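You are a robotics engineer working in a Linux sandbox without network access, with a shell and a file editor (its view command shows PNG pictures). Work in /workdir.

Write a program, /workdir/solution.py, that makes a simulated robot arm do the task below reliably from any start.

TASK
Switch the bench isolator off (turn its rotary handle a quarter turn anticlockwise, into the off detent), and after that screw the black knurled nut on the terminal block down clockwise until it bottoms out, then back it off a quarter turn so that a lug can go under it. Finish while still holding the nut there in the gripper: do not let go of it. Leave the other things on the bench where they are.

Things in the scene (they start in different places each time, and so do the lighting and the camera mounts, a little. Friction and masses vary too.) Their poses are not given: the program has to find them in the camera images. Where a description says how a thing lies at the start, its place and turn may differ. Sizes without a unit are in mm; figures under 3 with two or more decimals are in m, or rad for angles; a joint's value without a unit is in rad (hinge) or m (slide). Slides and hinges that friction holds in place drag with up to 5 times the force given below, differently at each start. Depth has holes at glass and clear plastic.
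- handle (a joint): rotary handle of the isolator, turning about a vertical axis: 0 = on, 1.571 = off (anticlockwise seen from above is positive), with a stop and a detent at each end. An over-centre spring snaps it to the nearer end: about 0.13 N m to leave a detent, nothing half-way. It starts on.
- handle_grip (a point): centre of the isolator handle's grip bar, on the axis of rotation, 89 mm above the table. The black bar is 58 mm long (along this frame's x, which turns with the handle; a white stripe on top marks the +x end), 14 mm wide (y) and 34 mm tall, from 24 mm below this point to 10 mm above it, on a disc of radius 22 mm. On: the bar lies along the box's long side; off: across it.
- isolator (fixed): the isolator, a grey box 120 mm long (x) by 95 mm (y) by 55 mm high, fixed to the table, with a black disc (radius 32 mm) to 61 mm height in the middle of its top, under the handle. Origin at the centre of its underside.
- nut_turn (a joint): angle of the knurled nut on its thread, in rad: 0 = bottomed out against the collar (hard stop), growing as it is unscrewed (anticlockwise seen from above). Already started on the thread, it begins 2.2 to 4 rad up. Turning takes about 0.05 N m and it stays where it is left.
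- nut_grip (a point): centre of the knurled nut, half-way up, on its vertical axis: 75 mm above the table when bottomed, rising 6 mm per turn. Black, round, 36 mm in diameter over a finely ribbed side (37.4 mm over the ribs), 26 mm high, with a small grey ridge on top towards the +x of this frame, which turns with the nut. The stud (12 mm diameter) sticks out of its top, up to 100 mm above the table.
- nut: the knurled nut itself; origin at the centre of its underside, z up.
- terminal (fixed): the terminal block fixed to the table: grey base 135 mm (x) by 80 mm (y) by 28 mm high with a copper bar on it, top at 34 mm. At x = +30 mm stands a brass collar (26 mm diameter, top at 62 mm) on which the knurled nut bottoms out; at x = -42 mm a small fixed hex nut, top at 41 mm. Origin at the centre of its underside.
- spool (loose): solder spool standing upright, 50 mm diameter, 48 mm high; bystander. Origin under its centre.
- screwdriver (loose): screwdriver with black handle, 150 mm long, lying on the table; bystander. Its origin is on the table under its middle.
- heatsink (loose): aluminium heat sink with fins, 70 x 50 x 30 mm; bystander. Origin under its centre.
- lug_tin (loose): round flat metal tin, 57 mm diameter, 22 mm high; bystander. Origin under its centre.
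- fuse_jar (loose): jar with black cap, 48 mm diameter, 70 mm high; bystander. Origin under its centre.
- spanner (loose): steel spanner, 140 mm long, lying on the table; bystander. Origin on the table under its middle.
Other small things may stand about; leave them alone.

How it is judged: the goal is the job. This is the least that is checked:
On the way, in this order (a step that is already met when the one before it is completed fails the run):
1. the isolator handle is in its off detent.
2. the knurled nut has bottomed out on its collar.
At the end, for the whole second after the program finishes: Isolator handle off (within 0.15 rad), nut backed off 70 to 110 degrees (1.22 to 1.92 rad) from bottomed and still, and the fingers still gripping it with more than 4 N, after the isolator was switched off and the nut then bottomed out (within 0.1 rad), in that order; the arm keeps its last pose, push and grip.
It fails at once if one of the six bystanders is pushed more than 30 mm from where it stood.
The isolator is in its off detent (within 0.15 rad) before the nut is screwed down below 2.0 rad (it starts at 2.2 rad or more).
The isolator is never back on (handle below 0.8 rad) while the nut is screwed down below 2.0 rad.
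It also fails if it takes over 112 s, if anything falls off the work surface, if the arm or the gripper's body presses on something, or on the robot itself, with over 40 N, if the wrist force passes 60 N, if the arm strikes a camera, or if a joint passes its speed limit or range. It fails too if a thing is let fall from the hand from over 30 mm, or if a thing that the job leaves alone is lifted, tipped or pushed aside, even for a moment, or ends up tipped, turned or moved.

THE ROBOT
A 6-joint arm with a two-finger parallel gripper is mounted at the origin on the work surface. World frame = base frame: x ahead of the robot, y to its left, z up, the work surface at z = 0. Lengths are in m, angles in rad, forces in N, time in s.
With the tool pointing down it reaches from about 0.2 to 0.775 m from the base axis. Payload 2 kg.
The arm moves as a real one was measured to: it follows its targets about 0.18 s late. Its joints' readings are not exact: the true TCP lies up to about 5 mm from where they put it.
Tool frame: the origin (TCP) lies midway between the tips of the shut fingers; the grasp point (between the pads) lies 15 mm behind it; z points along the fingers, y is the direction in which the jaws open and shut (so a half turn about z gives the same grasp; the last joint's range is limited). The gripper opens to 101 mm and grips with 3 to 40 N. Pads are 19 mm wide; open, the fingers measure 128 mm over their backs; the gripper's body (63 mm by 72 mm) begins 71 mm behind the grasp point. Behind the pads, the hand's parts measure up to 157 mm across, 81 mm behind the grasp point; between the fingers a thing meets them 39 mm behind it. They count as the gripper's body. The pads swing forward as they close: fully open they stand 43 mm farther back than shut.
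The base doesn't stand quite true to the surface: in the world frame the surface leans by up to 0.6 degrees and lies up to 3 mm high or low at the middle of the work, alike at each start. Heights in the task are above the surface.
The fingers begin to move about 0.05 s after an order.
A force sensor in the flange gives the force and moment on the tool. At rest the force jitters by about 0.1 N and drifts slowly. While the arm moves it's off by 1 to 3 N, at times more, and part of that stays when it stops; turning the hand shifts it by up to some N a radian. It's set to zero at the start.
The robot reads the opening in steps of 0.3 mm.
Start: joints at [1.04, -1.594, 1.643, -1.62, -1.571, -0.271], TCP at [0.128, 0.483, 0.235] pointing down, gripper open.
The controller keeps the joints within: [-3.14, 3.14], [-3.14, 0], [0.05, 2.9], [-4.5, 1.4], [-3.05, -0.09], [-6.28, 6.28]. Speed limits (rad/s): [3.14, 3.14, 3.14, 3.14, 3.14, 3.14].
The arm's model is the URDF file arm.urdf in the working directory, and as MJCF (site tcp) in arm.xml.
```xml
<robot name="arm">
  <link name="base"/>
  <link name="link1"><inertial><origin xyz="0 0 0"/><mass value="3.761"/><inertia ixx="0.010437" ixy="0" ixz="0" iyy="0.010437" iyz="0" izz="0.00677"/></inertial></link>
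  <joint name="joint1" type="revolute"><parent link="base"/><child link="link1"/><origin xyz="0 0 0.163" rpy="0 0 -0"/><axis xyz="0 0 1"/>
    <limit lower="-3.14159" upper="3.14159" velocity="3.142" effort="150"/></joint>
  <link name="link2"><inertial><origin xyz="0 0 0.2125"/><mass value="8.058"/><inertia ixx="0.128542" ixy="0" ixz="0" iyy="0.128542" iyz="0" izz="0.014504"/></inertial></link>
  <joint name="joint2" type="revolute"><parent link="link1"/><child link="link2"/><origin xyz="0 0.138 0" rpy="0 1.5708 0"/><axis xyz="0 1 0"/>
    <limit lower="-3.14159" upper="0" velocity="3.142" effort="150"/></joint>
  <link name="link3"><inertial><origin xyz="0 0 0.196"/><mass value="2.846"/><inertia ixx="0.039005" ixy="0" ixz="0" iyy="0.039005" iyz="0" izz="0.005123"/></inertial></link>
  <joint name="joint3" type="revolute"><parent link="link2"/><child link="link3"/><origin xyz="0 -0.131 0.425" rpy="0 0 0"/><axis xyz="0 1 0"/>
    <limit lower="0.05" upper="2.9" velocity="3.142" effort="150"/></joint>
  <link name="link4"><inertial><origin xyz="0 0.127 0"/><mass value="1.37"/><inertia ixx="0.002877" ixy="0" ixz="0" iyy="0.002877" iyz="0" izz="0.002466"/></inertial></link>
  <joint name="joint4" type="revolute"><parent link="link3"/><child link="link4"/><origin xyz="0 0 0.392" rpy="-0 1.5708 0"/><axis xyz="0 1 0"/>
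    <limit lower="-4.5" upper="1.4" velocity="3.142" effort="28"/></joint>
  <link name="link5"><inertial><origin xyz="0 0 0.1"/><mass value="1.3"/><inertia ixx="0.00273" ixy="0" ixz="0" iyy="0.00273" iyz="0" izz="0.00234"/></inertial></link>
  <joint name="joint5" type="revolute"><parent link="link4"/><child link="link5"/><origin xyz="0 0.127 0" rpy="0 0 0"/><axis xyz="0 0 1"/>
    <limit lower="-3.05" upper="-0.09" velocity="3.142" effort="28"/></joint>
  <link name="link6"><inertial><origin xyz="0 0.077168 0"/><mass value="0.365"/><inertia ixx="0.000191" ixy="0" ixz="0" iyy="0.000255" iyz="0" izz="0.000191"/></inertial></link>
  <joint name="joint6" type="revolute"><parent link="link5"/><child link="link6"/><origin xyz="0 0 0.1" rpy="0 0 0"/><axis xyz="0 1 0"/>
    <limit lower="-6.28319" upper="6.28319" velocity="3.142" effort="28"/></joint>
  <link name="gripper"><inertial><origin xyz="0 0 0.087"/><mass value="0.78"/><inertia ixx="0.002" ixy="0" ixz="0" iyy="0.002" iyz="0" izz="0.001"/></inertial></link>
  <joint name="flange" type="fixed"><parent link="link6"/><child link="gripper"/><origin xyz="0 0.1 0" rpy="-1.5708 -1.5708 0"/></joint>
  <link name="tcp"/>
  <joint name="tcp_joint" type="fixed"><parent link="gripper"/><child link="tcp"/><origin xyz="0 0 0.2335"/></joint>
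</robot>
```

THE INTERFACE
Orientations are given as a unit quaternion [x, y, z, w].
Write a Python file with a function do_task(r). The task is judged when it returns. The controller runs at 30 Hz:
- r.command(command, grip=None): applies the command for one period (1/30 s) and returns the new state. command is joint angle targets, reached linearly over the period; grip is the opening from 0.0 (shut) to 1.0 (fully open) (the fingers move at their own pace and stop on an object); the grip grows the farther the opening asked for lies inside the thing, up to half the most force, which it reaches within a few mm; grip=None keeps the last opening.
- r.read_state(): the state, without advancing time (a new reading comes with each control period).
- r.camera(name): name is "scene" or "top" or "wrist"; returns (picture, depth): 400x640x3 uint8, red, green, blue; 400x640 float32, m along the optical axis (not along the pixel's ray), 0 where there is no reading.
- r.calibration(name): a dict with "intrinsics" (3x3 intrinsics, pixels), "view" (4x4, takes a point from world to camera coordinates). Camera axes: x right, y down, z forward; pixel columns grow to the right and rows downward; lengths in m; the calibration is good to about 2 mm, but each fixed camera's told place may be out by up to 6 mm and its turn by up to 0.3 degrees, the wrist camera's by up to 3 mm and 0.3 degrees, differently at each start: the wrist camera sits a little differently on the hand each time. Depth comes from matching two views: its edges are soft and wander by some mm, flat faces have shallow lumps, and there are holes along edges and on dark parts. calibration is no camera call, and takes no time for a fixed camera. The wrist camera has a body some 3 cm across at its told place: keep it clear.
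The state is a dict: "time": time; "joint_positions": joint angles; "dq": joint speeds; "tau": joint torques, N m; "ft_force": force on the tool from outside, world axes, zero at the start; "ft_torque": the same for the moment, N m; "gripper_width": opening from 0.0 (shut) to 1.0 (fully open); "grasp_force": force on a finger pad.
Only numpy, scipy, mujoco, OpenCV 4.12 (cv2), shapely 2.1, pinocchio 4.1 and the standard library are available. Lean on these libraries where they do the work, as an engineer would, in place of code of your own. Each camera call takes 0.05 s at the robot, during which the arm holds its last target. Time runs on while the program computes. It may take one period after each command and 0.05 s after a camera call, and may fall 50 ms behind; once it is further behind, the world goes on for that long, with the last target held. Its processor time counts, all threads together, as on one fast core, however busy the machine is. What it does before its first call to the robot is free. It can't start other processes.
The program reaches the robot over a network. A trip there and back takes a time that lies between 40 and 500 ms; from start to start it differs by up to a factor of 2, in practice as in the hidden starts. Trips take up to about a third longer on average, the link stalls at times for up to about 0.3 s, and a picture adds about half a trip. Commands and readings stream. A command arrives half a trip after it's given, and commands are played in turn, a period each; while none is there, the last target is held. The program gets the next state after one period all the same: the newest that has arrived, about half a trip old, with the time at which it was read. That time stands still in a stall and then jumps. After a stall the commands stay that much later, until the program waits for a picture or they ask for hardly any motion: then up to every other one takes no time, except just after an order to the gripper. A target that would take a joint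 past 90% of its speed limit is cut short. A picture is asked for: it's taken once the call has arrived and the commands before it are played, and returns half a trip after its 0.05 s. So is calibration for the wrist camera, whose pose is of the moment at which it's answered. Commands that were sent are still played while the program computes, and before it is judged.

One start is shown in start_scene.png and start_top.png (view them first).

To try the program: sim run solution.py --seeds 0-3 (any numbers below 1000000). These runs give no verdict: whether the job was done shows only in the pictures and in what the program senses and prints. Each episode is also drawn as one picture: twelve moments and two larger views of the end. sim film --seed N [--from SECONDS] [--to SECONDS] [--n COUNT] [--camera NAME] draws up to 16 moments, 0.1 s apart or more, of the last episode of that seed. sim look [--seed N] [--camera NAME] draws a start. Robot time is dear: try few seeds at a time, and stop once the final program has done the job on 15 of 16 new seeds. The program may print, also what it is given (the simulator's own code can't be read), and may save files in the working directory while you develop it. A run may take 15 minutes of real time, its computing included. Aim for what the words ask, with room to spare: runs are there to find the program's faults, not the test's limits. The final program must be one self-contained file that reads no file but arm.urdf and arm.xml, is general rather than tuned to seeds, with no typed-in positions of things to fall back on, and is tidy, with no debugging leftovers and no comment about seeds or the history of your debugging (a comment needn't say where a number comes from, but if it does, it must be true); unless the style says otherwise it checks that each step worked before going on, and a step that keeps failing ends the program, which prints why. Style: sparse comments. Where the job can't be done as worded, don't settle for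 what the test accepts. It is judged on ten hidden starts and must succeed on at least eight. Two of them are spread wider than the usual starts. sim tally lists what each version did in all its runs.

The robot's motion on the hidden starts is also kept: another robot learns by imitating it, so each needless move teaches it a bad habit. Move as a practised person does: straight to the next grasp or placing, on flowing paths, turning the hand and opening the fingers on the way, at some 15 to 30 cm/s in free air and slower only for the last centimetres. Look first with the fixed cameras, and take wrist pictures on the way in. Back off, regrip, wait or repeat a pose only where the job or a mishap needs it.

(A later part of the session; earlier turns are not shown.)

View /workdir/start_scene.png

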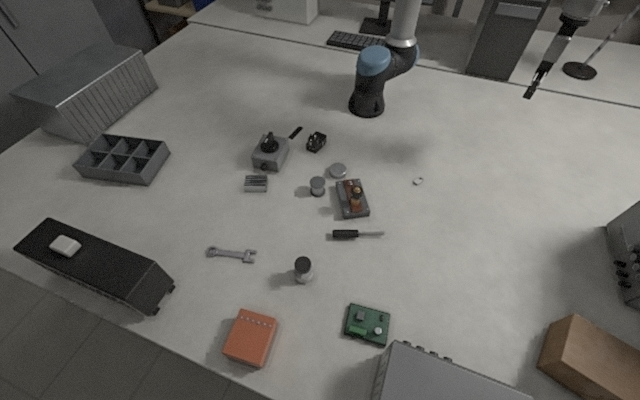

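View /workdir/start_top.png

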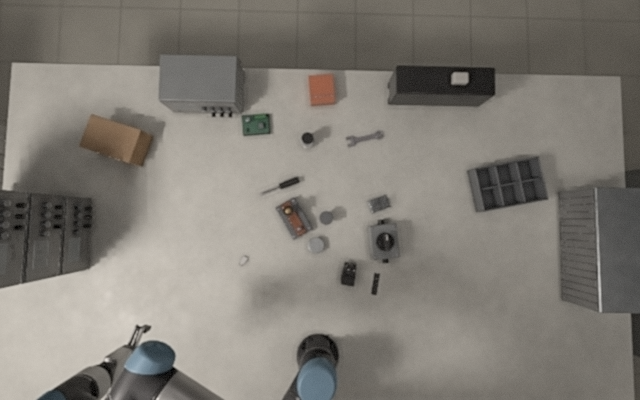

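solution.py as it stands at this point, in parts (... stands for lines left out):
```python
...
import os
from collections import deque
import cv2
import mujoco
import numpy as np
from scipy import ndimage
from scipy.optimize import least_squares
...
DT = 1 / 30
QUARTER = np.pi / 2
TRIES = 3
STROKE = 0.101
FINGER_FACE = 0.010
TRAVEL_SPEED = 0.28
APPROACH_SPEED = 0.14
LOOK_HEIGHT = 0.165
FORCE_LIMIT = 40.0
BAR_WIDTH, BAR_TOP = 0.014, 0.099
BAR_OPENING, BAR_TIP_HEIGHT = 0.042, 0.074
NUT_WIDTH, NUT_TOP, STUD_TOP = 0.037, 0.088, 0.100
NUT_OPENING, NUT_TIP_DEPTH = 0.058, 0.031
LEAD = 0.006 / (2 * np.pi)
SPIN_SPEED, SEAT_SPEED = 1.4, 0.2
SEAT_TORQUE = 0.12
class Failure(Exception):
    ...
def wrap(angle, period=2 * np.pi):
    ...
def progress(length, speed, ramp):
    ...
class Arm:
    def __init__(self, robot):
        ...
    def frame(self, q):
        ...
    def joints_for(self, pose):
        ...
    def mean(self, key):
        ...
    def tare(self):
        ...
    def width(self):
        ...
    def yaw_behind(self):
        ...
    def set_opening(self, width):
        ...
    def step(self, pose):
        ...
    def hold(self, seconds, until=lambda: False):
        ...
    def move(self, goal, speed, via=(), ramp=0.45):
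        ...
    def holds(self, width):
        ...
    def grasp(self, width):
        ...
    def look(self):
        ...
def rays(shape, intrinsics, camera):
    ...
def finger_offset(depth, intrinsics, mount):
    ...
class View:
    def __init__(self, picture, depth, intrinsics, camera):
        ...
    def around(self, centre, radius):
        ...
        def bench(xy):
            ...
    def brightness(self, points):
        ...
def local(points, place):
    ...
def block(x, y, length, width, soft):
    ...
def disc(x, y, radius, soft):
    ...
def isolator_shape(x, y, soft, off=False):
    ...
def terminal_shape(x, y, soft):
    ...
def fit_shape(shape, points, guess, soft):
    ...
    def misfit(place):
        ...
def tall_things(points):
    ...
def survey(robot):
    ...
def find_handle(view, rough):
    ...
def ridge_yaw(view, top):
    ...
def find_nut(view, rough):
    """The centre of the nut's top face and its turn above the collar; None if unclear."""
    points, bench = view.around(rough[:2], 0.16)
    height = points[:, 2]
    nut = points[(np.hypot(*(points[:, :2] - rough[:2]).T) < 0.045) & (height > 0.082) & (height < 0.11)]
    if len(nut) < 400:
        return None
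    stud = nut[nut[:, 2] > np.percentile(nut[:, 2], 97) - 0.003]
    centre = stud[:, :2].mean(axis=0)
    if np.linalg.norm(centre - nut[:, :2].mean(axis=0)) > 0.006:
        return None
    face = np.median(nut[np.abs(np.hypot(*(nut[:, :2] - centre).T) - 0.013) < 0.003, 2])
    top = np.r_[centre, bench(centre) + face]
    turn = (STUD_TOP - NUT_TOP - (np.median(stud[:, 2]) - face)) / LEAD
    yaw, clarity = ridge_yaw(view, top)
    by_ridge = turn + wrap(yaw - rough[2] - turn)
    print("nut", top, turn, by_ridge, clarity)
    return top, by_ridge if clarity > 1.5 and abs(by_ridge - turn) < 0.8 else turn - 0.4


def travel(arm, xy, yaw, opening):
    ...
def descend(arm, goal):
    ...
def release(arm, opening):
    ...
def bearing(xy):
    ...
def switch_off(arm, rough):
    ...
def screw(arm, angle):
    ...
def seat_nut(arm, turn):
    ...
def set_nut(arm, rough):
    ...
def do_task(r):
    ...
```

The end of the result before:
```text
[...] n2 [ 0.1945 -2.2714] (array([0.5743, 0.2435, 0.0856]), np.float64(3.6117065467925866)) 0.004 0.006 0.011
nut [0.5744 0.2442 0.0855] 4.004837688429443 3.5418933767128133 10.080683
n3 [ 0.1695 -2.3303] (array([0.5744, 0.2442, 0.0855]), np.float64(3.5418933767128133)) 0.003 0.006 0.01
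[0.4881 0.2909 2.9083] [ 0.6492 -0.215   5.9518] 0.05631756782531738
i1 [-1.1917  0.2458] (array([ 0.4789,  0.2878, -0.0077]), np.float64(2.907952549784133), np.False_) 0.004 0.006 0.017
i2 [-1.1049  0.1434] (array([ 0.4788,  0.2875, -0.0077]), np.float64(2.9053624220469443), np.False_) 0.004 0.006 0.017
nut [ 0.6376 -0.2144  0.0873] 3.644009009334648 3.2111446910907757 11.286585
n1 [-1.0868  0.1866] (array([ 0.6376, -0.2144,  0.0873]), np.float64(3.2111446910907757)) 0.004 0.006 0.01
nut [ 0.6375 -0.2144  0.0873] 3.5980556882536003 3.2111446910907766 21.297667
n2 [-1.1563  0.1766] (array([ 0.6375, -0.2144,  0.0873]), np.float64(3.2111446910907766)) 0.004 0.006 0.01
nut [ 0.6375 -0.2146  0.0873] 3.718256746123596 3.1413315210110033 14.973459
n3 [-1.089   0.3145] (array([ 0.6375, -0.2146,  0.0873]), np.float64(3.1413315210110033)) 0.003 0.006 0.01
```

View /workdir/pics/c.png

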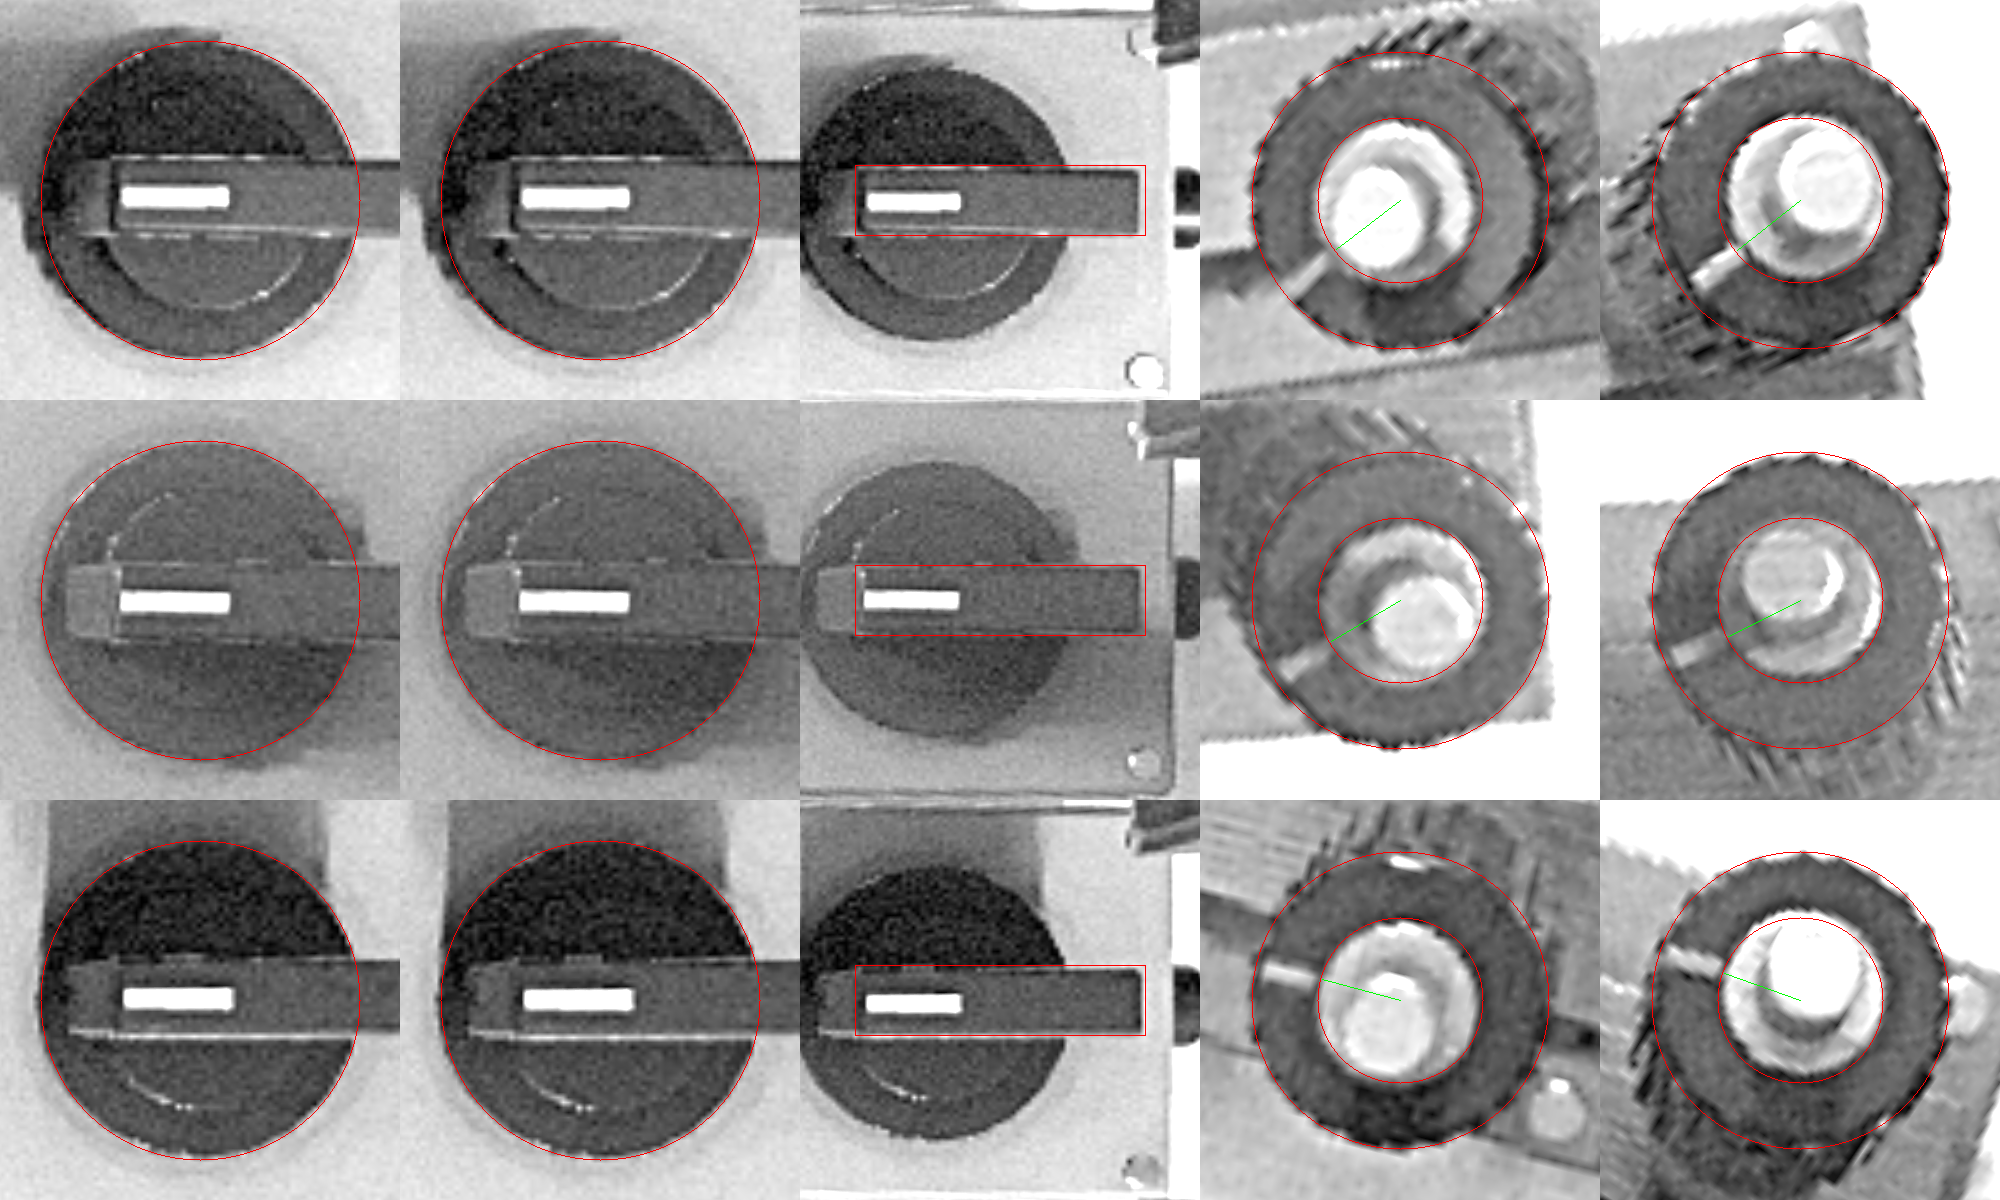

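```bash
cd /workdir; python - <<'E'
s=open("/workdir/solution.py").read()
s=s.replace("turn = (STUD_TOP - NUT_TOP - (np.median(stud[:, 2]) - face)) / LEAD","turn = (face - NUT_TOP) / LEAD")
open("/workdir/solution.py","w").write(s)
E
cat > dev/tail.py <<'E'


import pickle as _p, sys as _s, time as _t
_inner = do_task
class _Log:
    def __init__(s, r): s.r=r; s.log=[]; s.pics=[]; s.cal={}
    def read_state(s): return s.r.read_state()
    def command(s, q, g=None):
        st=s.r.command(q,g); f=_s._getframe(); names=[]
        while f: names.append(f.f_code.co_name); f=f.f_back
        tag="/".join([n for n in names[::-1] if n in globals() or hasattr(Arm,n)][2:-1]) if 0 else "/".join(names[2:names.index("do_task")][::-1])
        s.log.append((tag,np.array(q),g,st)); return st
    def camera(s,n):
        o=s.r.camera(n); s.pics.append((n,*o,s.r.read_state(),len(s.log))); return o
    def calibration(s,n):
        s.cal[n]=s.r.calibration(n); return s.cal[n]
def do_task(r):
    L=_Log(r); s0=r.read_state()
    try: _inner(L)
    finally:
        name="/workdir/data/r%d.pkl"%(_t.time_ns()//1000%10**9)
        _p.dump(dict(log=L.log,pics=L.pics,cal=L.cal,s0=s0),open(name,"wb")); print("LOG",name)
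E
cat > dev/run.sh <<'E'
cd /workdir; cat solution.py dev/tail.py > logged.py; sim run logged.py --seeds $1 > dev/out.txt 2>&1; cat dev/out.txt | grep -v LOG
awk '/^seed [0-9]+:/{s=$2; sub(":","",s)} /LOG/{print "mv " $2 " data/run" s ".pkl"}' dev/out.txt | sh
E
cat > dev/show.py <<'E'
import sys,pickle,numpy as np
np.set_printoptions(precision=2,suppress=True,linewidth=200,sign=" ",floatmode="fixed")
D=pickle.load(open(f"data/run{sys.argv[1]}.pkl","rb"));k=int(sys.argv[2])
for i,(tag,q,g,s) in enumerate(D["log"]):
    if "travel" in tag and i%20: continue
    if i%k: continue
    print(f"{tag:32s} {s['time']:6.2f} {q[5]:6.3f} {s['joint_positions'][5]:6.3f}",s["ft_force"],s["ft_torque"],f"w {s['gripper_width']*101:.1f} g {s['grasp_force']:.1f}")
E
sh dev/run.sh 0-1; python dev/show.py 0 3
```

```text
seed 0: ran (19.45 s, 0.07 s of it while the program computed)
  peaks (forces smoothed over 0.04 s; joint_speed as a share of its limit): {'wrist_N': 24.94, 'joint_speed': 0.44}
  printed:
    nut [ 0.54713648 -0.15414394  0.08890637] 3.6110538416468105 3.6341201391563844 4.521176
    Done: isolator off, nut seated, backed off and still held.
seed 1: ran (20.24 s, 0.07 s of it while the program computed)
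  peaks (forces smoothed over 0.04 s; joint_speed as a share of its limit): {'wrist_N': 16.28, 'joint_speed': 0.44}
  printed:
    nut [0.57417561 0.24432917 0.08554804] 3.66626862674057 3.5979337190098994 12.437684
    Done: isolator off, nut seated, backed off and still held.
seed 0 drawn, picture: /workdir/pics/film_11_0.png
seed 1 drawn, picture: /workdir/pics/film_11_1.png
2 run
switch_off/travel/move             0.55 -0.271 -0.271 [-0.08 -0.35 -0.09] [-0.01  0.01 -0.00] w 101.1 g 0.0
switch_off/travel/move             2.53  0.625  0.348 [ 3.83 -7.72  0.35] [-0.25 -0.17 -0.07] w 42.0 g 0.0
switch_off/look/hold               3.17  0.785  0.724 [  5.57 -12.45  -1.24] [-0.49 -0.29 -0.15] w 42.0 g 0.0
switch_off/look/hold               3.23  0.785  0.748 [  5.89 -13.52  -0.91] [-0.50 -0.26 -0.14] w 42.0 g 0.0
switch_off/descend/move            3.73  0.785  0.785 [  3.57 -12.73  -0.74] [-0.42 -0.13 -0.13] w 42.0 g 0.0
switch_off/descend/move            3.82  0.784  0.785 [  4.23 -12.43  -0.58] [-0.43 -0.13 -0.12] w 42.0 g 0.0
switch_off/descend/move            3.90  0.784  0.785 [  4.03 -13.02  -0.86] [-0.43 -0.12 -0.13] w 42.0 g 0.0
switch_off/descend/move            4.02  0.784  0.785 [  3.58 -12.24  -0.54] [-0.40 -0.12 -0.14] w 42.0 g 0.0
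switch_off/descend/move            4.12  0.784  0.785 [  4.88 -13.42   0.17] [-0.44 -0.17 -0.13] w 42.0 g 0.0
switch_off/descend/move            4.20  0.785  0.784 [  4.95 -12.78   0.85] [-0.40 -0.16 -0.13] w 42.0 g 0.0
switch_off/descend/move            4.31  0.785  0.784 [  4.94 -13.21  -1.13] [-0.44 -0.14 -0.13] w 42.0 g 0.0
switch_off/descend/move            4.42  0.786  0.784 [  4.30 -12.29  -0.11] [-0.45 -0.13 -0.12] w 42.0 g 0.0
switch_off/descend/move            4.48  0.786  0.784 [  4.33 -12.30   0.27] [-0.43 -0.16 -0.13] w 42.0 g 0.0
switch_off/descend/move            4.62  0.787  0.785 [  4.69 -13.71  -0.07] [-0.45 -0.14 -0.12] w 42.0 g 0.0
switch_off/grasp/hold              4.72  0.787  0.785 [  4.70 -13.30   0.25] [-0.44 -0.16 -0.16] w 42.0 g 0.0
switch_off/grasp/hold              4.83  0.787  0.786 [  4.83 -13.05  -1.06] [-0.44 -0.15 -0.14] w 42.0 g 0.0
switch_off/grasp/hold              4.92  0.787  0.786 [  4.92 -12.60  -0.91] [-0.42 -0.17 -0.12] w 42.0 g 0.0
switch_off/grasp/hold              5.02  0.787  0.787 [  4.29 -13.27  -0.85] [-0.44 -0.15 -0.13] w 33.7 g 0.0
switch_off/grasp/hold              5.12  0.787  0.787 [  4.33 -13.35  -0.19] [-0.45 -0.13 -0.13] w 21.1 g 0.0
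switch_off/move                    5.21  0.786  0.787 [ -0.30 -14.99   8.62] [-1.04  1.45 -0.17] w 13.4 g 18.1
switch_off/move                    5.32  0.767  0.787 [ -1.47 -15.27   9.32] [-1.06  1.73 -0.17] w 13.4 g 18.2
switch_off/move                    5.42  0.693  0.787 [ -1.51 -15.33   9.70] [-1.08  1.81 -0.16] w 13.4 g 18.2
switch_off/move                    5.52  0.570  0.787 [ -1.80 -15.39   9.93] [-1.08  1.83 -0.18] w 13.4 g 18.2
switch_off/move                    5.62  0.434  0.781 [ -1.76 -14.56   9.72] [-1.02  1.86 -0.28] w 13.4 g 18.3
switch_off/move                    5.72  0.297  0.749 [  0.21 -15.00  10.19] [-0.99  1.76 -0.31] w 13.4 g 18.3
switch_off/move                    5.78  0.161  0.717 [ -0.70 -13.91   9.55] [-0.91  1.77 -0.29] w 13.4 g 18.3
switch_off/move                    5.91  0.024  0.584 [  0.62 -12.87   9.38] [-0.74  1.61 -0.30] w 13.4 g 18.2
switch_off/move                    6.03 -0.113  0.438 [ 1.11 -9.99  9.13] [-0.51  1.48 -0.25] w 13.4 g 18.2
switch_off/move                    6.12 -0.249  0.316 [ 1.89 -9.27  8.26] [-0.37  1.38 -0.24] w 13.4 g 18.1
switch_off/move                    6.20 -0.386  0.203 [ 2.90 -8.25  8.68] [-0.20  1.25 -0.20] w 13.4 g 18.1
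switch_off/move                    6.30 -0.522  0.067 [ 1.71 -6.51  8.39] [ 0.03  1.24 -0.14] w 13.4 g 18.1
switch_off/move                    6.38 -0.654 -0.046 [ 2.41 -5.46  8.38] [ 0.18  1.20 -0.10] w 13.4 g 18.1
switch_off/move                    6.51 -0.746 -0.217 [ 0.71 -3.58  7.91] [ 0.40  1.27 -0.05] w 13.4 g 18.2
switch_off/move                    6.62 -0.782 -0.365 [ 0.86 -0.75  8.39] [ 0.60  1.34  0.03] w 13.4 g 18.3
switch_off/hold                    6.72 -0.784 -0.512 [ 0.89 -0.20  8.56] [ 0.78  1.49  0.05] w 13.4 g 18.4
switch_off/hold                    6.82 -0.784 -0.623 [-0.53  0.69  7.76] [ 0.89  1.56  0.05] w 13.4 g 18.4
switch_off/hold                    6.92 -0.784 -0.711 [-2.22  1.66  9.51] [ 0.97  1.73  0.07] w 13.4 g 18.5
switch_off/release/hold            7.03 -0.784 -0.758 [-1.98  1.29  8.00] [ 0.98  1.79  0.09] w 13.4 g 18.5
set_nut/travel/move                8.93 -1.335 -1.211 [ 2.84 -1.39  0.47] [-0.05 -0.13 -0.03] w 58.0 g 0.0
set_nut/look/hold                  9.12 -1.337 -1.287 [ 2.80 -2.45  0.26] [-0.15 -0.11 -0.03] w 58.0 g 0.0
set_nut/look/hold                  9.16 -1.337 -1.299 [ 3.82 -1.48 -0.17] [-0.15 -0.12 -0.03] w 58.0 g 0.0
set_nut/descend/move               9.67 -1.338 -1.337 [ 2.67 -1.99 -0.60] [-0.07 -0.10  0.00] w 58.0 g 0.0
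set_nut/descend/move               9.78 -1.339 -1.337 [ 3.11 -2.01 -0.81] [-0.06 -0.08 -0.02] w 58.0 g 0.0
set_nut/descend/move               9.88 -1.342 -1.337 [ 3.29 -2.11 -0.81] [-0.07 -0.10 -0.01] w 58.0 g 0.0
set_nut/descend/move               9.96 -1.345 -1.337 [ 3.31 -2.30 -0.18] [-0.09 -0.12  0.01] w 58.0 g 0.0
set_nut/descend/move              10.08 -1.347 -1.339 [ 3.59 -0.46  0.19] [-0.01 -0.12 -0.03] w 58.0 g 0.0
set_nut/descend/move              10.18 -1.347 -1.341 [ 3.76 -1.60  0.07] [-0.06 -0.13 -0.03] w 58.0 g 0.0
set_nut/descend/move              10.26 -1.347 -1.343 [ 2.42 -1.68 -0.01] [-0.06 -0.09 -0.01] w 58.0 g 0.0
set_nut/descend/move              10.38 -1.348 -1.345 [ 3.28 -1.04 -0.17] [-0.01 -0.09 -0.02] w 58.0 g 0.0
set_nut/descend/move              10.48 -1.348 -1.346 [ 3.40 -0.95  0.20] [-0.00 -0.07 -0.04] w 58.0 g 0.0
set_nut/descend/move              10.54 -1.348 -1.347 [ 3.74 -1.74  0.42] [-0.04 -0.09 -0.02] w 58.0 g 0.0
set_nut/descend/move              10.68 -1.348 -1.347 [ 3.14 -1.59  0.48] [-0.04 -0.08 -0.01] w 58.0 g 0.0
set_nut/grasp/hold                10.74 -1.348 -1.347 [ 3.47 -1.53 -0.10] [-0.02 -0.09 -0.04] w 58.0 g 0.0
set_nut/grasp/hold                10.87 -1.348 -1.348 [ 2.53 -1.65 -0.29] [-0.03 -0.08 -0.02] w 58.0 g 0.0
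set_nut/grasp/hold                10.97 -1.348 -1.348 [ 3.78 -1.16 -0.97] [-0.03 -0.12 -0.03] w 58.0 g 0.0
set_nut/grasp/hold                11.07 -1.348 -1.348 [ 2.66 -1.40 -1.38] [-0.05 -0.09 -0.02] w 52.0 g 0.0
set_nut/grasp/hold                11.15 -1.348 -1.348 [ 2.67 -1.67 -1.16] [-0.06 -0.09 -0.01] w 42.3 g 0.0
set_nut/seat_nut/screw            11.28 -1.344 -1.348 [-5.00  2.40 11.16] [ 1.41  2.42  0.01] w 35.4 g 16.5
set_nut/seat_nut/screw            11.38 -1.314 -1.348 [-5.97  2.69 12.19] [ 1.47  2.61  0.02] w 35.4 g 16.5
set_nut/seat_nut/screw            11.47 -1.254 -1.348 [-5.80  2.86 12.30] [ 1.48  2.65  0.02] w 35.4 g 16.6
set_nut/seat_nut/screw            11.55 -1.164 -1.347 [-5.58  3.26 12.74] [ 1.49  2.68  0.02] w 35.4 g 16.6
set_nut/seat_nut/screw            11.67 -1.044 -1.336 [-5.92  2.62 13.24] [ 1.53  2.72  0.04] w 35.4 g 16.6
set_nut/seat_nut/screw            11.78 -0.904 -1.299 [-5.05  3.16 13.86] [ 1.61  2.79  0.05] w 35.4 g 16.7
set_nut/seat_nut/screw            11.86 -0.764 -1.249 [-5.63  3.27 14.17] [ 1.69  2.89  0.05] w 35.4 g 16.7
set_nut/seat_nut/screw            11.97 -0.624 -1.155 [-5.62  3.29 14.06] [ 1.89  3.09  0.05] w 35.4 g 16.8
set_nut/seat_nut/screw            12.08 -0.484 -1.018 [-5.66  3.53 16.22] [ 2.16  3.33  0.05] w 35.4 g 16.9
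set_nut/seat_nut/screw            12.18 -0.344 -0.898 [-6.09  3.04 15.06] [ 2.38  3.48  0.03] w 35.4 g 17.0
set_nut/seat_nut/screw            12.27 -0.204 -0.772 [-7.15  3.41 16.09] [ 2.61  3.64  0.02] w 35.4 g 17.0
set_nut/seat_nut/screw            12.35 -0.064 -0.657 [-5.82  3.45 17.41] [ 2.81  3.67  0.01] w 35.4 g 17.1
set_nut/seat_nut/screw            12.48  0.076 -0.471 [-5.05  3.12 18.40] [ 3.12  3.66 -0.01] w 35.4 g 17.1
set_nut/seat_nut/screw            12.56  0.216 -0.366 [-6.32  3.34 17.57] [ 3.29  3.70 -0.00] w 35.4 g 17.1
set_nut/seat_nut/screw            12.68  0.356 -0.191 [-6.34  1.31 17.75] [ 3.51  3.59 -0.02] w 35.4 g 17.0
set_nut/seat_nut/screw            12.78  0.496 -0.051 [-5.73  1.85 18.17] [ 3.74  3.40 -0.06] w 35.4 g 17.0
set_nut/seat_nut/screw            12.82  0.636  0.008 [-5.39  1.00 17.86] [ 3.79  3.34 -0.05] w 35.4 g 17.0
set_nut/seat_nut/screw            12.97  0.776  0.206 [-5.16  0.39 18.40] [ 4.02  3.05 -0.03] w 35.4 g 17.0
set_nut/seat_nut/screw            13.07  0.916  0.358 [-4.54  0.99 17.02] [ 4.15  2.76 -0.04] w 35.4 g 16.9
set_nut/seat_nut/screw            13.18  1.056  0.509 [-5.23  0.34 16.73] [ 4.22  2.41 -0.08] w 35.4 g 16.8
set_nut/seat_nut/screw            13.27  1.196  0.626 [-5.58 -0.44 15.18] [ 4.21  2.14 -0.08] w 35.4 g 16.8
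set_nut/seat_nut/screw            13.35  1.336  0.743 [-4.20 -0.56 15.54] [ 4.24  1.79 -0.09] w 35.4 g 16.8
set_nut/seat_nut/screw            13.43  1.476  0.859 [-5.36 -0.43 14.69] [ 4.23  1.50 -0.08] w 35.4 g 16.7
set_nut/seat_nut/screw            13.58  1.616  1.066 [-3.57 -1.94 12.88] [ 4.11  0.86 -0.08] w 35.4 g 16.6
set_nut/seat_nut/screw            13.67  1.755  1.173 [-3.52 -0.92 12.33] [ 4.07  0.57 -0.07] w 35.4 g 16.6
set_nut/seat_nut/screw            13.75  1.878  1.284 [-3.45 -1.52 11.33] [ 3.95  0.21 -0.07] w 35.4 g 16.5
set_nut/seat_nut/screw            13.87  1.980  1.444 [-4.67 -1.55 10.50] [ 3.79 -0.17 -0.07] w 35.4 g 16.4
set_nut/seat_nut/screw            13.98  2.062  1.606 [-3.44 -2.05 10.03] [ 3.54 -0.66 -0.08] w 35.4 g 16.5
set_nut/seat_nut/screw            14.08  2.122  1.740 [-3.31 -2.25  9.07] [ 3.31 -0.96 -0.06] w 35.4 g 16.7
set_nut/seat_nut/screw            14.13  2.162  1.802 [-3.22 -2.31  7.26] [ 3.23 -1.09 -0.07] w 35.4 g 16.7
set_nut/seat_nut/screw            14.28  2.183  1.963 [-2.97 -2.72  6.56] [ 2.95 -1.40 -0.05] w 35.4 g 16.9
set_nut/seat_nut/screw            14.35  2.203  2.020 [-2.37 -2.31  6.15] [ 2.87 -1.49 -0.06] w 35.4 g 17.0
set_nut/seat_nut/screw            14.47  2.223  2.103 [-2.59 -2.68  6.01] [ 2.72 -1.60 -0.08] w 35.4 g 17.1
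set_nut/seat_nut/screw            14.58  2.243  2.148 [-2.69 -2.20  4.74] [ 2.64 -1.69 -0.05] w 35.4 g 17.1
set_nut/seat_nut/screw            14.66  2.263  2.171 [-2.98 -2.26  4.83] [ 2.63 -1.71 -0.04] w 35.4 g 17.1
set_nut/seat_nut/screw            14.78  2.283  2.200 [-2.75 -2.01  5.40] [ 2.57 -1.74 -0.04] w 35.4 g 17.2
set_nut/seat_nut/screw            14.87  2.303  2.218 [-2.98 -2.41  5.12] [ 2.51 -1.75 -0.07] w 35.4 g 17.2
set_nut/seat_nut/screw            14.98  2.323  2.242 [-3.21 -1.96  4.88] [ 2.50 -1.78 -0.03] w 35.4 g 17.2
set_nut/seat_nut/screw            15.07  2.343  2.260 [-3.11 -2.56  5.74] [ 2.43 -1.78 -0.05] w 35.4 g 17.2
set_nut/seat_nut/screw            15.15  2.363  2.275 [-4.13 -2.33  5.13] [ 2.40 -1.79 -0.05] w 35.4 g 17.3
set_nut/seat_nut/screw            15.26  2.383  2.297 [-3.12 -2.56  5.15] [ 2.36 -1.81 -0.07] w 35.4 g 17.3
set_nut/seat_nut/screw            15.38  2.403  2.320 [-2.72 -2.82  4.56] [ 2.31 -1.86 -0.04] w 35.4 g 17.3
set_nut/seat_nut/screw            15.48  2.423  2.342 [-5.10 -2.24  4.74] [ 2.26 -1.47  0.23] w 35.4 g 17.6
set_nut/move                      15.57  2.427  2.360 [-5.39 -3.42  6.08] [ 2.22 -1.00  0.29] w 35.4 g 17.8
set_nut/move                      15.64  2.392  2.373 [-5.71 -2.57  6.15] [ 2.25 -0.53  0.34] w 35.4 g 17.9
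set_nut/move                      15.78  2.300  2.400 [-10.17  -1.82   7.87] [ 2.23  0.54  0.42] w 35.4 g 18.2
set_nut/move                      15.88  2.168  2.416 [-12.84  -1.99  10.01] [ 2.26  1.17  0.45] w 35.4 g 18.3
set_nut/move                      15.98  2.031  2.412 [-12.52  -1.32   9.34] [ 2.29  1.15  0.30] w 35.4 g 18.3
set_nut/move                      16.07  1.895  2.375 [-11.80  -2.26   9.73] [ 2.31  1.09 -0.14] w 35.4 g 18.3
set_nut/move                      16.18  1.758  2.283 [-11.31  -3.80   9.60] [ 2.29  1.06 -0.14] w 35.4 g 18.3
set_nut/move                      16.28  1.622  2.166 [-12.02  -3.95   8.82] [ 2.25  1.10 -0.16] w 35.4 g 18.3
set_nut/move                      16.38  1.485  2.037 [-10.92  -5.18   8.81] [ 2.21  1.07 -0.17] w 35.4 g 18.3
set_nut/move                      16.47  1.348  1.926 [-10.02  -5.96   9.61] [ 2.14  1.03 -0.17] w 35.4 g 18.3
set_nut/move                      16.58  1.212  1.767 [-9.41 -6.51  9.10] [ 2.12  1.03 -0.20] w 35.4 g 18.3
set_nut/move                      16.64  1.075  1.688 [-8.87 -6.09  9.40] [ 2.11  1.01 -0.20] w 35.4 g 18.3
set_nut/move                      16.74  0.952  1.551 [-7.42 -6.98  9.27] [ 2.05  0.98 -0.20] w 35.4 g 18.2
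set_nut/move                      16.88  0.879  1.358 [-4.65 -8.92  9.72] [ 1.97  0.89 -0.21] w 35.4 g 18.2
set_nut/move                      16.98  0.859  1.233 [-5.24 -8.36  9.29] [ 1.94  0.87 -0.22] w 35.4 g 18.2
set_nut/hold                      17.05  0.859  1.132 [-3.32 -8.28  9.76] [ 1.96  0.82 -0.21] w 35.4 g 18.2
set_nut/hold                      17.18  0.859  0.978 [-2.83 -7.84  8.34] [ 1.93  0.76 -0.19] w 35.4 g 18.2
set_nut/hold                      17.27  0.859  0.918 [-1.75 -8.75  8.37] [ 1.88  0.72 -0.20] w 35.4 g 18.2
set_nut/hold                      17.38  0.859  0.879 [-1.49 -8.94  8.64] [ 1.89  0.71 -0.20] w 35.4 g 18.2
set_nut/hold                      17.48  0.859  0.866 [-1.92 -9.33  8.16] [ 1.86  0.71 -0.19] w 35.4 g 18.2
set_nut/look/hold                 17.57  0.859  0.862 [-2.25 -9.43  8.00] [ 1.87  0.73 -0.21] w 35.4 g 18.2
set_nut/look/hold                 17.65  0.859  0.860 [-2.13 -9.51  7.55] [ 1.88  0.72 -0.22] w 35.4 g 18.2
```

View /workdir/pics/film_11_0.png

```bash
cd /workdir; python dev/show.py 1 4 | grep -v descend; cat > dev/v5.py <<'E'
import sys,pickle,cv2,numpy as np
rows=[]
for i in sys.argv[1:]:
    D=pickle.load(open(f"data/run{i}.pkl","rb"));row=[]
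    n,im,dp,s,k=D["pics"][-1]
    h=cv2.applyColorMap(np.clip((dp-.14)/.08*255,0,255).astype(np.uint8),cv2.COLORMAP_TURBO);h[dp==0]=0
    for a in (cv2.convertScaleAbs(im[...,::-1],alpha=1.8),h): row.append(cv2.resize(a[170:330,240:400],None,fx=3,fy=3,interpolation=cv2.INTER_CUBIC))
    rows.append(np.vstack(row))
cv2.imwrite("pics/c.png",np.hstack(rows))
E
python dev/v5.py 0 1
```

View /workdir/pics/c.png

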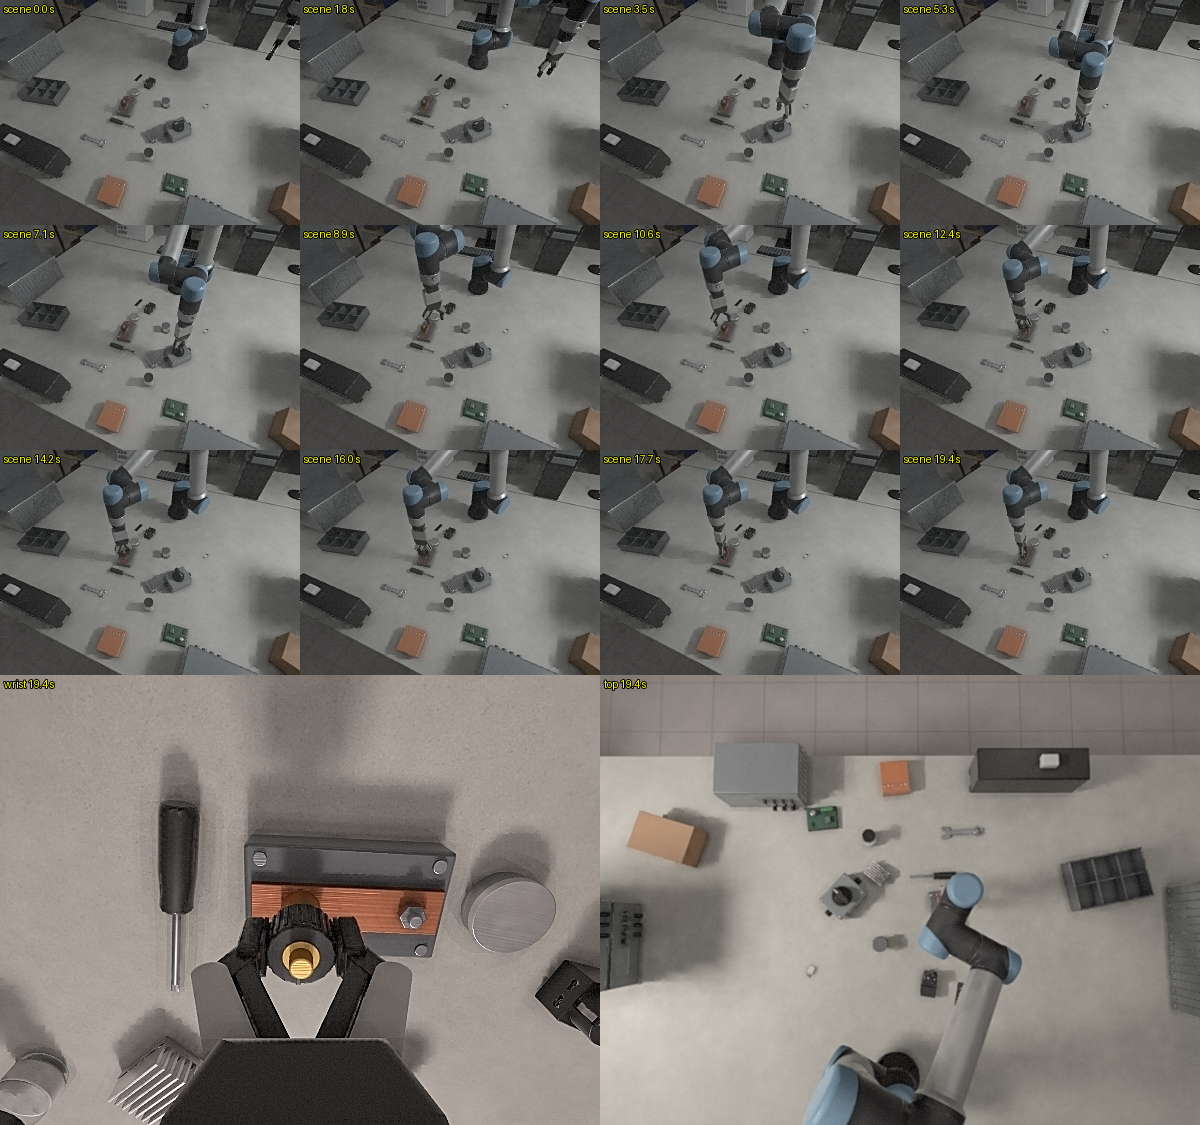

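```text
switch_off/travel/move             0.49 -0.271 -0.271 [-0.04 -0.36 -0.30] [ 0.01  0.00 -0.01] w 101.1 g 0.0
switch_off/travel/move             1.12 -0.435 -0.296 [-0.28  1.45 -0.44] [ 0.11  0.08 -0.01] w 48.8 g 0.0
switch_off/travel/move             1.79 -0.825 -0.575 [-2.05  1.49  0.25] [-0.00  0.01  0.02] w 42.0 g 0.0
switch_off/travel/move             2.45 -1.256 -1.002 [-0.94 -0.57 -0.14] [-0.00  0.03  0.01] w 42.0 g 0.0
switch_off/travel/move             3.15 -1.512 -1.391 [-1.36 -0.02  0.31] [ 0.02  0.02  0.03] w 42.0 g 0.0
switch_off/look/hold               3.81 -1.568 -1.555 [-2.84 -0.84 -0.47] [-0.10 -0.00  0.02] w 42.0 g 0.0
switch_off/grasp/hold              5.32 -1.602 -1.596 [-2.44 -0.31  1.08] [ 0.03  0.02  0.02] w 42.0 g 0.0
switch_off/grasp/hold              5.45 -1.602 -1.600 [-2.68 -1.28 -0.33] [ 0.01  0.02  0.02] w 42.0 g 0.0
switch_off/grasp/hold              5.58 -1.602 -1.601 [-2.61 -0.67  0.18] [-0.00 -0.02  0.02] w 40.0 g 0.0
switch_off/grasp/hold              5.72 -1.602 -1.601 [-2.93 -0.61  0.34] [-0.01  0.03  0.01] w 22.0 g 0.0
switch_off/move                    5.86 -1.602 -1.602 [-9.67  5.14 11.84] [ 1.89  2.23 -0.02] w 13.4 g 18.1
switch_off/move                    5.98 -1.639 -1.602 [-10.46   5.46  13.08] [ 2.02  2.36  0.00] w 13.4 g 18.2
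switch_off/move                    6.10 -1.773 -1.602 [-10.61   5.72  13.60] [ 2.05  2.42 -0.02] w 13.4 g 18.3
switch_off/move                    6.27 -1.954 -1.610 [-10.95   6.10  13.17] [ 2.04  2.40 -0.14] w 13.4 g 18.3
switch_off/move                    6.39 -2.137 -1.665 [-9.98  6.00 13.21] [ 1.91  2.23 -0.13] w 13.4 g 18.2
switch_off/move                    6.53 -2.319 -1.794 [-6.71  4.64 11.59] [ 1.71  1.92 -0.15] w 13.4 g 18.1
switch_off/move                    6.67 -2.501 -1.972 [-5.65  4.61 11.31] [ 1.49  1.49 -0.12] w 13.4 g 17.9
switch_off/move                    6.78 -2.683 -2.128 [-3.38  5.35  8.95] [ 1.30  1.13 -0.13] w 13.4 g 17.8
switch_off/move                    6.91 -2.865 -2.298 [-1.58  4.82  7.65] [ 1.19  0.72 -0.09] w 13.4 g 17.6
switch_off/move                    7.06 -3.042 -2.503 [ 1.38  5.05  6.71] [ 1.09  0.24 -0.04] w 13.4 g 17.5
switch_off/move                    7.18 -3.152 -2.673 [ 1.83  6.71  5.44] [ 1.06 -0.15  0.01] w 13.4 g 17.4
switch_off/move                    7.33 -3.172 -2.867 [ 3.95  7.15  5.98] [ 1.10 -0.52  0.01] w 13.4 g 17.3
switch_off/hold                    7.46 -3.172 -3.029 [ 5.16  8.72  5.62] [ 1.19 -0.81  0.03] w 13.4 g 17.2
switch_off/hold                    7.59 -3.172 -3.126 [ 5.99  9.56  4.89] [ 1.24 -0.96 -0.00] w 13.4 g 17.2
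switch_off/release/hold            7.72 -3.172 -3.160 [ 6.71  9.73  5.22] [ 1.27 -1.01 -0.01] w 13.4 g 17.2
set_nut/travel/move                8.13 -3.172 -3.172 [ 3.11  5.67  0.51] [ 0.05  0.02 -0.09] w 50.3 g 0.0
set_nut/travel/move                8.74 -2.855 -3.107 [ 2.67  4.57  0.32] [-0.05  0.03 -0.08] w 58.0 g 0.0
set_nut/travel/move                9.42 -2.460 -2.704 [ 2.11  5.60 -0.27] [ 0.03 -0.01 -0.07] w 58.0 g 0.0
set_nut/travel/move               10.12 -2.185 -2.323 [ 2.49  5.62  0.38] [ 0.06 -0.01 -0.06] w 58.0 g 0.0
set_nut/look/hold                 10.38 -2.173 -2.220 [ 2.52  6.22  0.42] [ 0.14 -0.06 -0.07] w 58.0 g 0.0
set_nut/look/hold                 10.51 -2.173 -2.192 [ 3.40  6.02 -0.29] [ 0.14 -0.06 -0.07] w 58.0 g 0.0
set_nut/grasp/hold                12.14 -2.190 -2.190 [ 2.37  6.02 -0.68] [ 0.02  0.00 -0.09] w 58.0 g 0.0
set_nut/grasp/hold                12.26 -2.190 -2.190 [ 2.11  6.04  0.23] [ 0.03 -0.00 -0.08] w 58.0 g 0.0
set_nut/grasp/hold                12.41 -2.190 -2.190 [ 2.02  5.32  0.60] [ 0.05 -0.01 -0.09] w 40.3 g 0.0
set_nut/seat_nut/screw            12.55 -2.180 -2.190 [-4.14  2.71 10.82] [-1.02  2.13 -0.11] w 35.4 g 17.2
set_nut/seat_nut/screw            12.69 -2.120 -2.190 [-4.77  2.97 12.01] [-1.06  2.29 -0.09] w 35.4 g 17.2
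set_nut/seat_nut/screw            12.83 -2.007 -2.188 [-4.53  2.43 11.66] [-1.08  2.31 -0.07] w 35.4 g 17.3
set_nut/seat_nut/screw            12.93 -1.840 -2.174 [-4.21  2.89 11.28] [-1.08  2.28 -0.05] w 35.4 g 17.3
set_nut/seat_nut/screw            13.08 -1.653 -2.109 [-4.36  2.85 10.74] [-1.02  2.22 -0.04] w 35.4 g 17.3
set_nut/seat_nut/screw            13.22 -1.467 -1.988 [-3.26  1.89 10.45] [-0.97  2.11 -0.03] w 35.4 g 17.3
set_nut/seat_nut/screw            13.37 -1.280 -1.818 [-2.99  1.11 10.54] [-0.88  1.93  0.01] w 35.4 g 17.3
set_nut/seat_nut/screw            13.50 -1.093 -1.638 [-3.81  0.48 10.31] [-0.79  1.75  0.01] w 35.4 g 17.2
set_nut/seat_nut/screw            13.60 -0.907 -1.499 [-3.22 -0.80  9.44] [-0.77  1.58  0.05] w 35.4 g 17.2
set_nut/seat_nut/screw            13.75 -0.720 -1.290 [-2.57 -1.22  8.96] [-0.76  1.35  0.05] w 35.4 g 17.1
set_nut/seat_nut/screw            13.90 -0.533 -1.080 [-3.88 -1.69  8.15] [-0.78  1.18  0.06] w 35.4 g 17.1
set_nut/seat_nut/screw            14.03 -0.347 -0.905 [-4.36 -3.05  7.57] [-0.81  1.00  0.07] w 35.4 g 17.1
set_nut/seat_nut/screw            14.13 -0.160 -0.753 [-4.56 -3.10  7.76] [-0.89  0.89  0.05] w 35.4 g 17.1
set_nut/seat_nut/screw            14.30  0.027 -0.520 [-5.59 -3.99  7.30] [-1.02  0.79  0.06] w 35.4 g 17.1
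set_nut/seat_nut/screw            14.39  0.213 -0.391 [-6.50 -4.34  8.13] [-1.10  0.73  0.06] w 35.4 g 17.1
set_nut/seat_nut/screw            14.57  0.400 -0.146 [-7.72 -3.70  7.36] [-1.27  0.72  0.04] w 35.4 g 17.1
set_nut/seat_nut/screw            14.70  0.587  0.040 [-7.59 -3.94  7.86] [-1.38  0.76  0.02] w 35.4 g 17.2
set_nut/seat_nut/screw            14.79  0.773  0.169 [-8.29 -4.16  8.18] [-1.48  0.81  0.03] w 35.4 g 17.2
set_nut/seat_nut/screw            14.96  0.951  0.402 [-10.36  -4.09   8.12] [-1.65  0.92 -0.01] w 35.4 g 17.2
set_nut/seat_nut/screw            15.09  1.095  0.589 [-11.19  -3.76   9.74] [-1.75  1.05 -0.03] w 35.4 g 17.3
set_nut/seat_nut/screw            15.22  1.201  0.774 [-12.17  -1.82   7.84] [-1.83  1.21 -0.04] w 35.4 g 17.3
set_nut/seat_nut/screw            15.36  1.270  0.944 [-11.68  -1.93   9.78] [-1.91  1.30 -0.04] w 35.4 g 17.4
set_nut/seat_nut/screw            15.47  1.303  1.061 [-13.13  -1.80   9.14] [-1.94  1.43 -0.06] w 35.4 g 17.4
set_nut/seat_nut/screw            15.62  1.330  1.190 [-13.82  -0.47   9.22] [-1.96  1.52 -0.09] w 35.4 g 17.4
set_nut/seat_nut/screw            15.76  1.356  1.258 [-13.42   1.04   9.37] [-1.97  1.56 -0.08] w 35.4 g 17.4
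set_nut/seat_nut/screw            15.86  1.383  1.289 [-14.47   0.34   9.63] [-2.00  1.60 -0.10] w 35.4 g 17.4
set_nut/seat_nut/screw            16.03  1.410  1.329 [-14.93  -0.29  10.17] [-2.00  1.63 -0.11] w 35.4 g 17.4
set_nut/seat_nut/screw            16.12  1.436  1.348 [-13.56  -0.15  10.10] [-2.02  1.65 -0.10] w 35.4 g 17.4
set_nut/seat_nut/screw            16.29  1.463  1.381 [-13.50   0.79  10.49] [-2.03  1.66  0.14] w 35.4 g 17.4
set_nut/move                      16.43  1.474  1.408 [-12.53  -0.04   8.76] [-1.84  1.51  0.36] w 35.4 g 17.3
set_nut/move                      16.57  1.414  1.436 [-12.84  -0.69   8.48] [-2.37  1.34  0.40] w 35.4 g 17.4
set_nut/move                      16.68  1.260  1.458 [-12.49   1.49   8.21] [-1.68  1.26  0.40] w 35.4 g 17.3
set_nut/move                      16.82  1.078  1.460 [-12.91   0.91   7.93] [-1.86  1.21  0.26] w 35.4 g 17.3
set_nut/move                      16.96  0.896  1.392 [-11.86   0.88   7.74] [-1.72  1.19 -0.21] w 35.4 g 17.3
set_nut/move                      17.09  0.714  1.254 [-11.94   0.33   6.36] [-1.67  1.07 -0.21] w 35.4 g 17.3
set_nut/move                      17.23  0.532  1.073 [-11.06  -0.54   6.48] [-1.59  0.96 -0.17] w 35.4 g 17.2
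set_nut/move                      17.35  0.349  0.916 [-10.27  -1.16   5.03] [-1.54  0.87 -0.16] w 35.4 g 17.2
set_nut/move                      17.49  0.167  0.723 [-9.86 -2.02  5.98] [-1.47  0.75 -0.16] w 35.4 g 17.2
set_nut/move                      17.62 -0.001  0.552 [-10.23  -1.52   5.34] [-1.38  0.68 -0.12] w 35.4 g 17.2
set_nut/move                      17.77 -0.086  0.348 [-9.34 -2.36  6.13] [-1.30  0.58 -0.09] w 35.4 g 17.2
set_nut/hold                      17.88 -0.094  0.189 [-7.17 -2.69  5.93] [-1.22  0.55 -0.06] w 35.4 g 17.2
set_nut/hold                      18.03 -0.094  0.017 [-6.95 -2.44  5.33] [-1.11  0.50 -0.05] w 35.4 g 17.2
set_nut/hold                      18.16 -0.094 -0.058 [-6.47 -3.91  5.92] [-1.08  0.49 -0.08] w 35.4 g 17.2
set_nut/hold                      18.29 -0.094 -0.085 [-6.16 -3.99  5.37] [-1.07  0.49 -0.07] w 35.4 g 17.2
set_nut/look/hold                 18.41 -0.094 -0.092 [-6.49 -4.05  5.94] [-1.08  0.50 -0.07] w 35.4 g 17.2
set_nut/look/hold                 18.54 -0.094 -0.094 [-6.65 -3.58  5.86] [-1.07  0.50 -0.07] w 35.4 g 17.2
```

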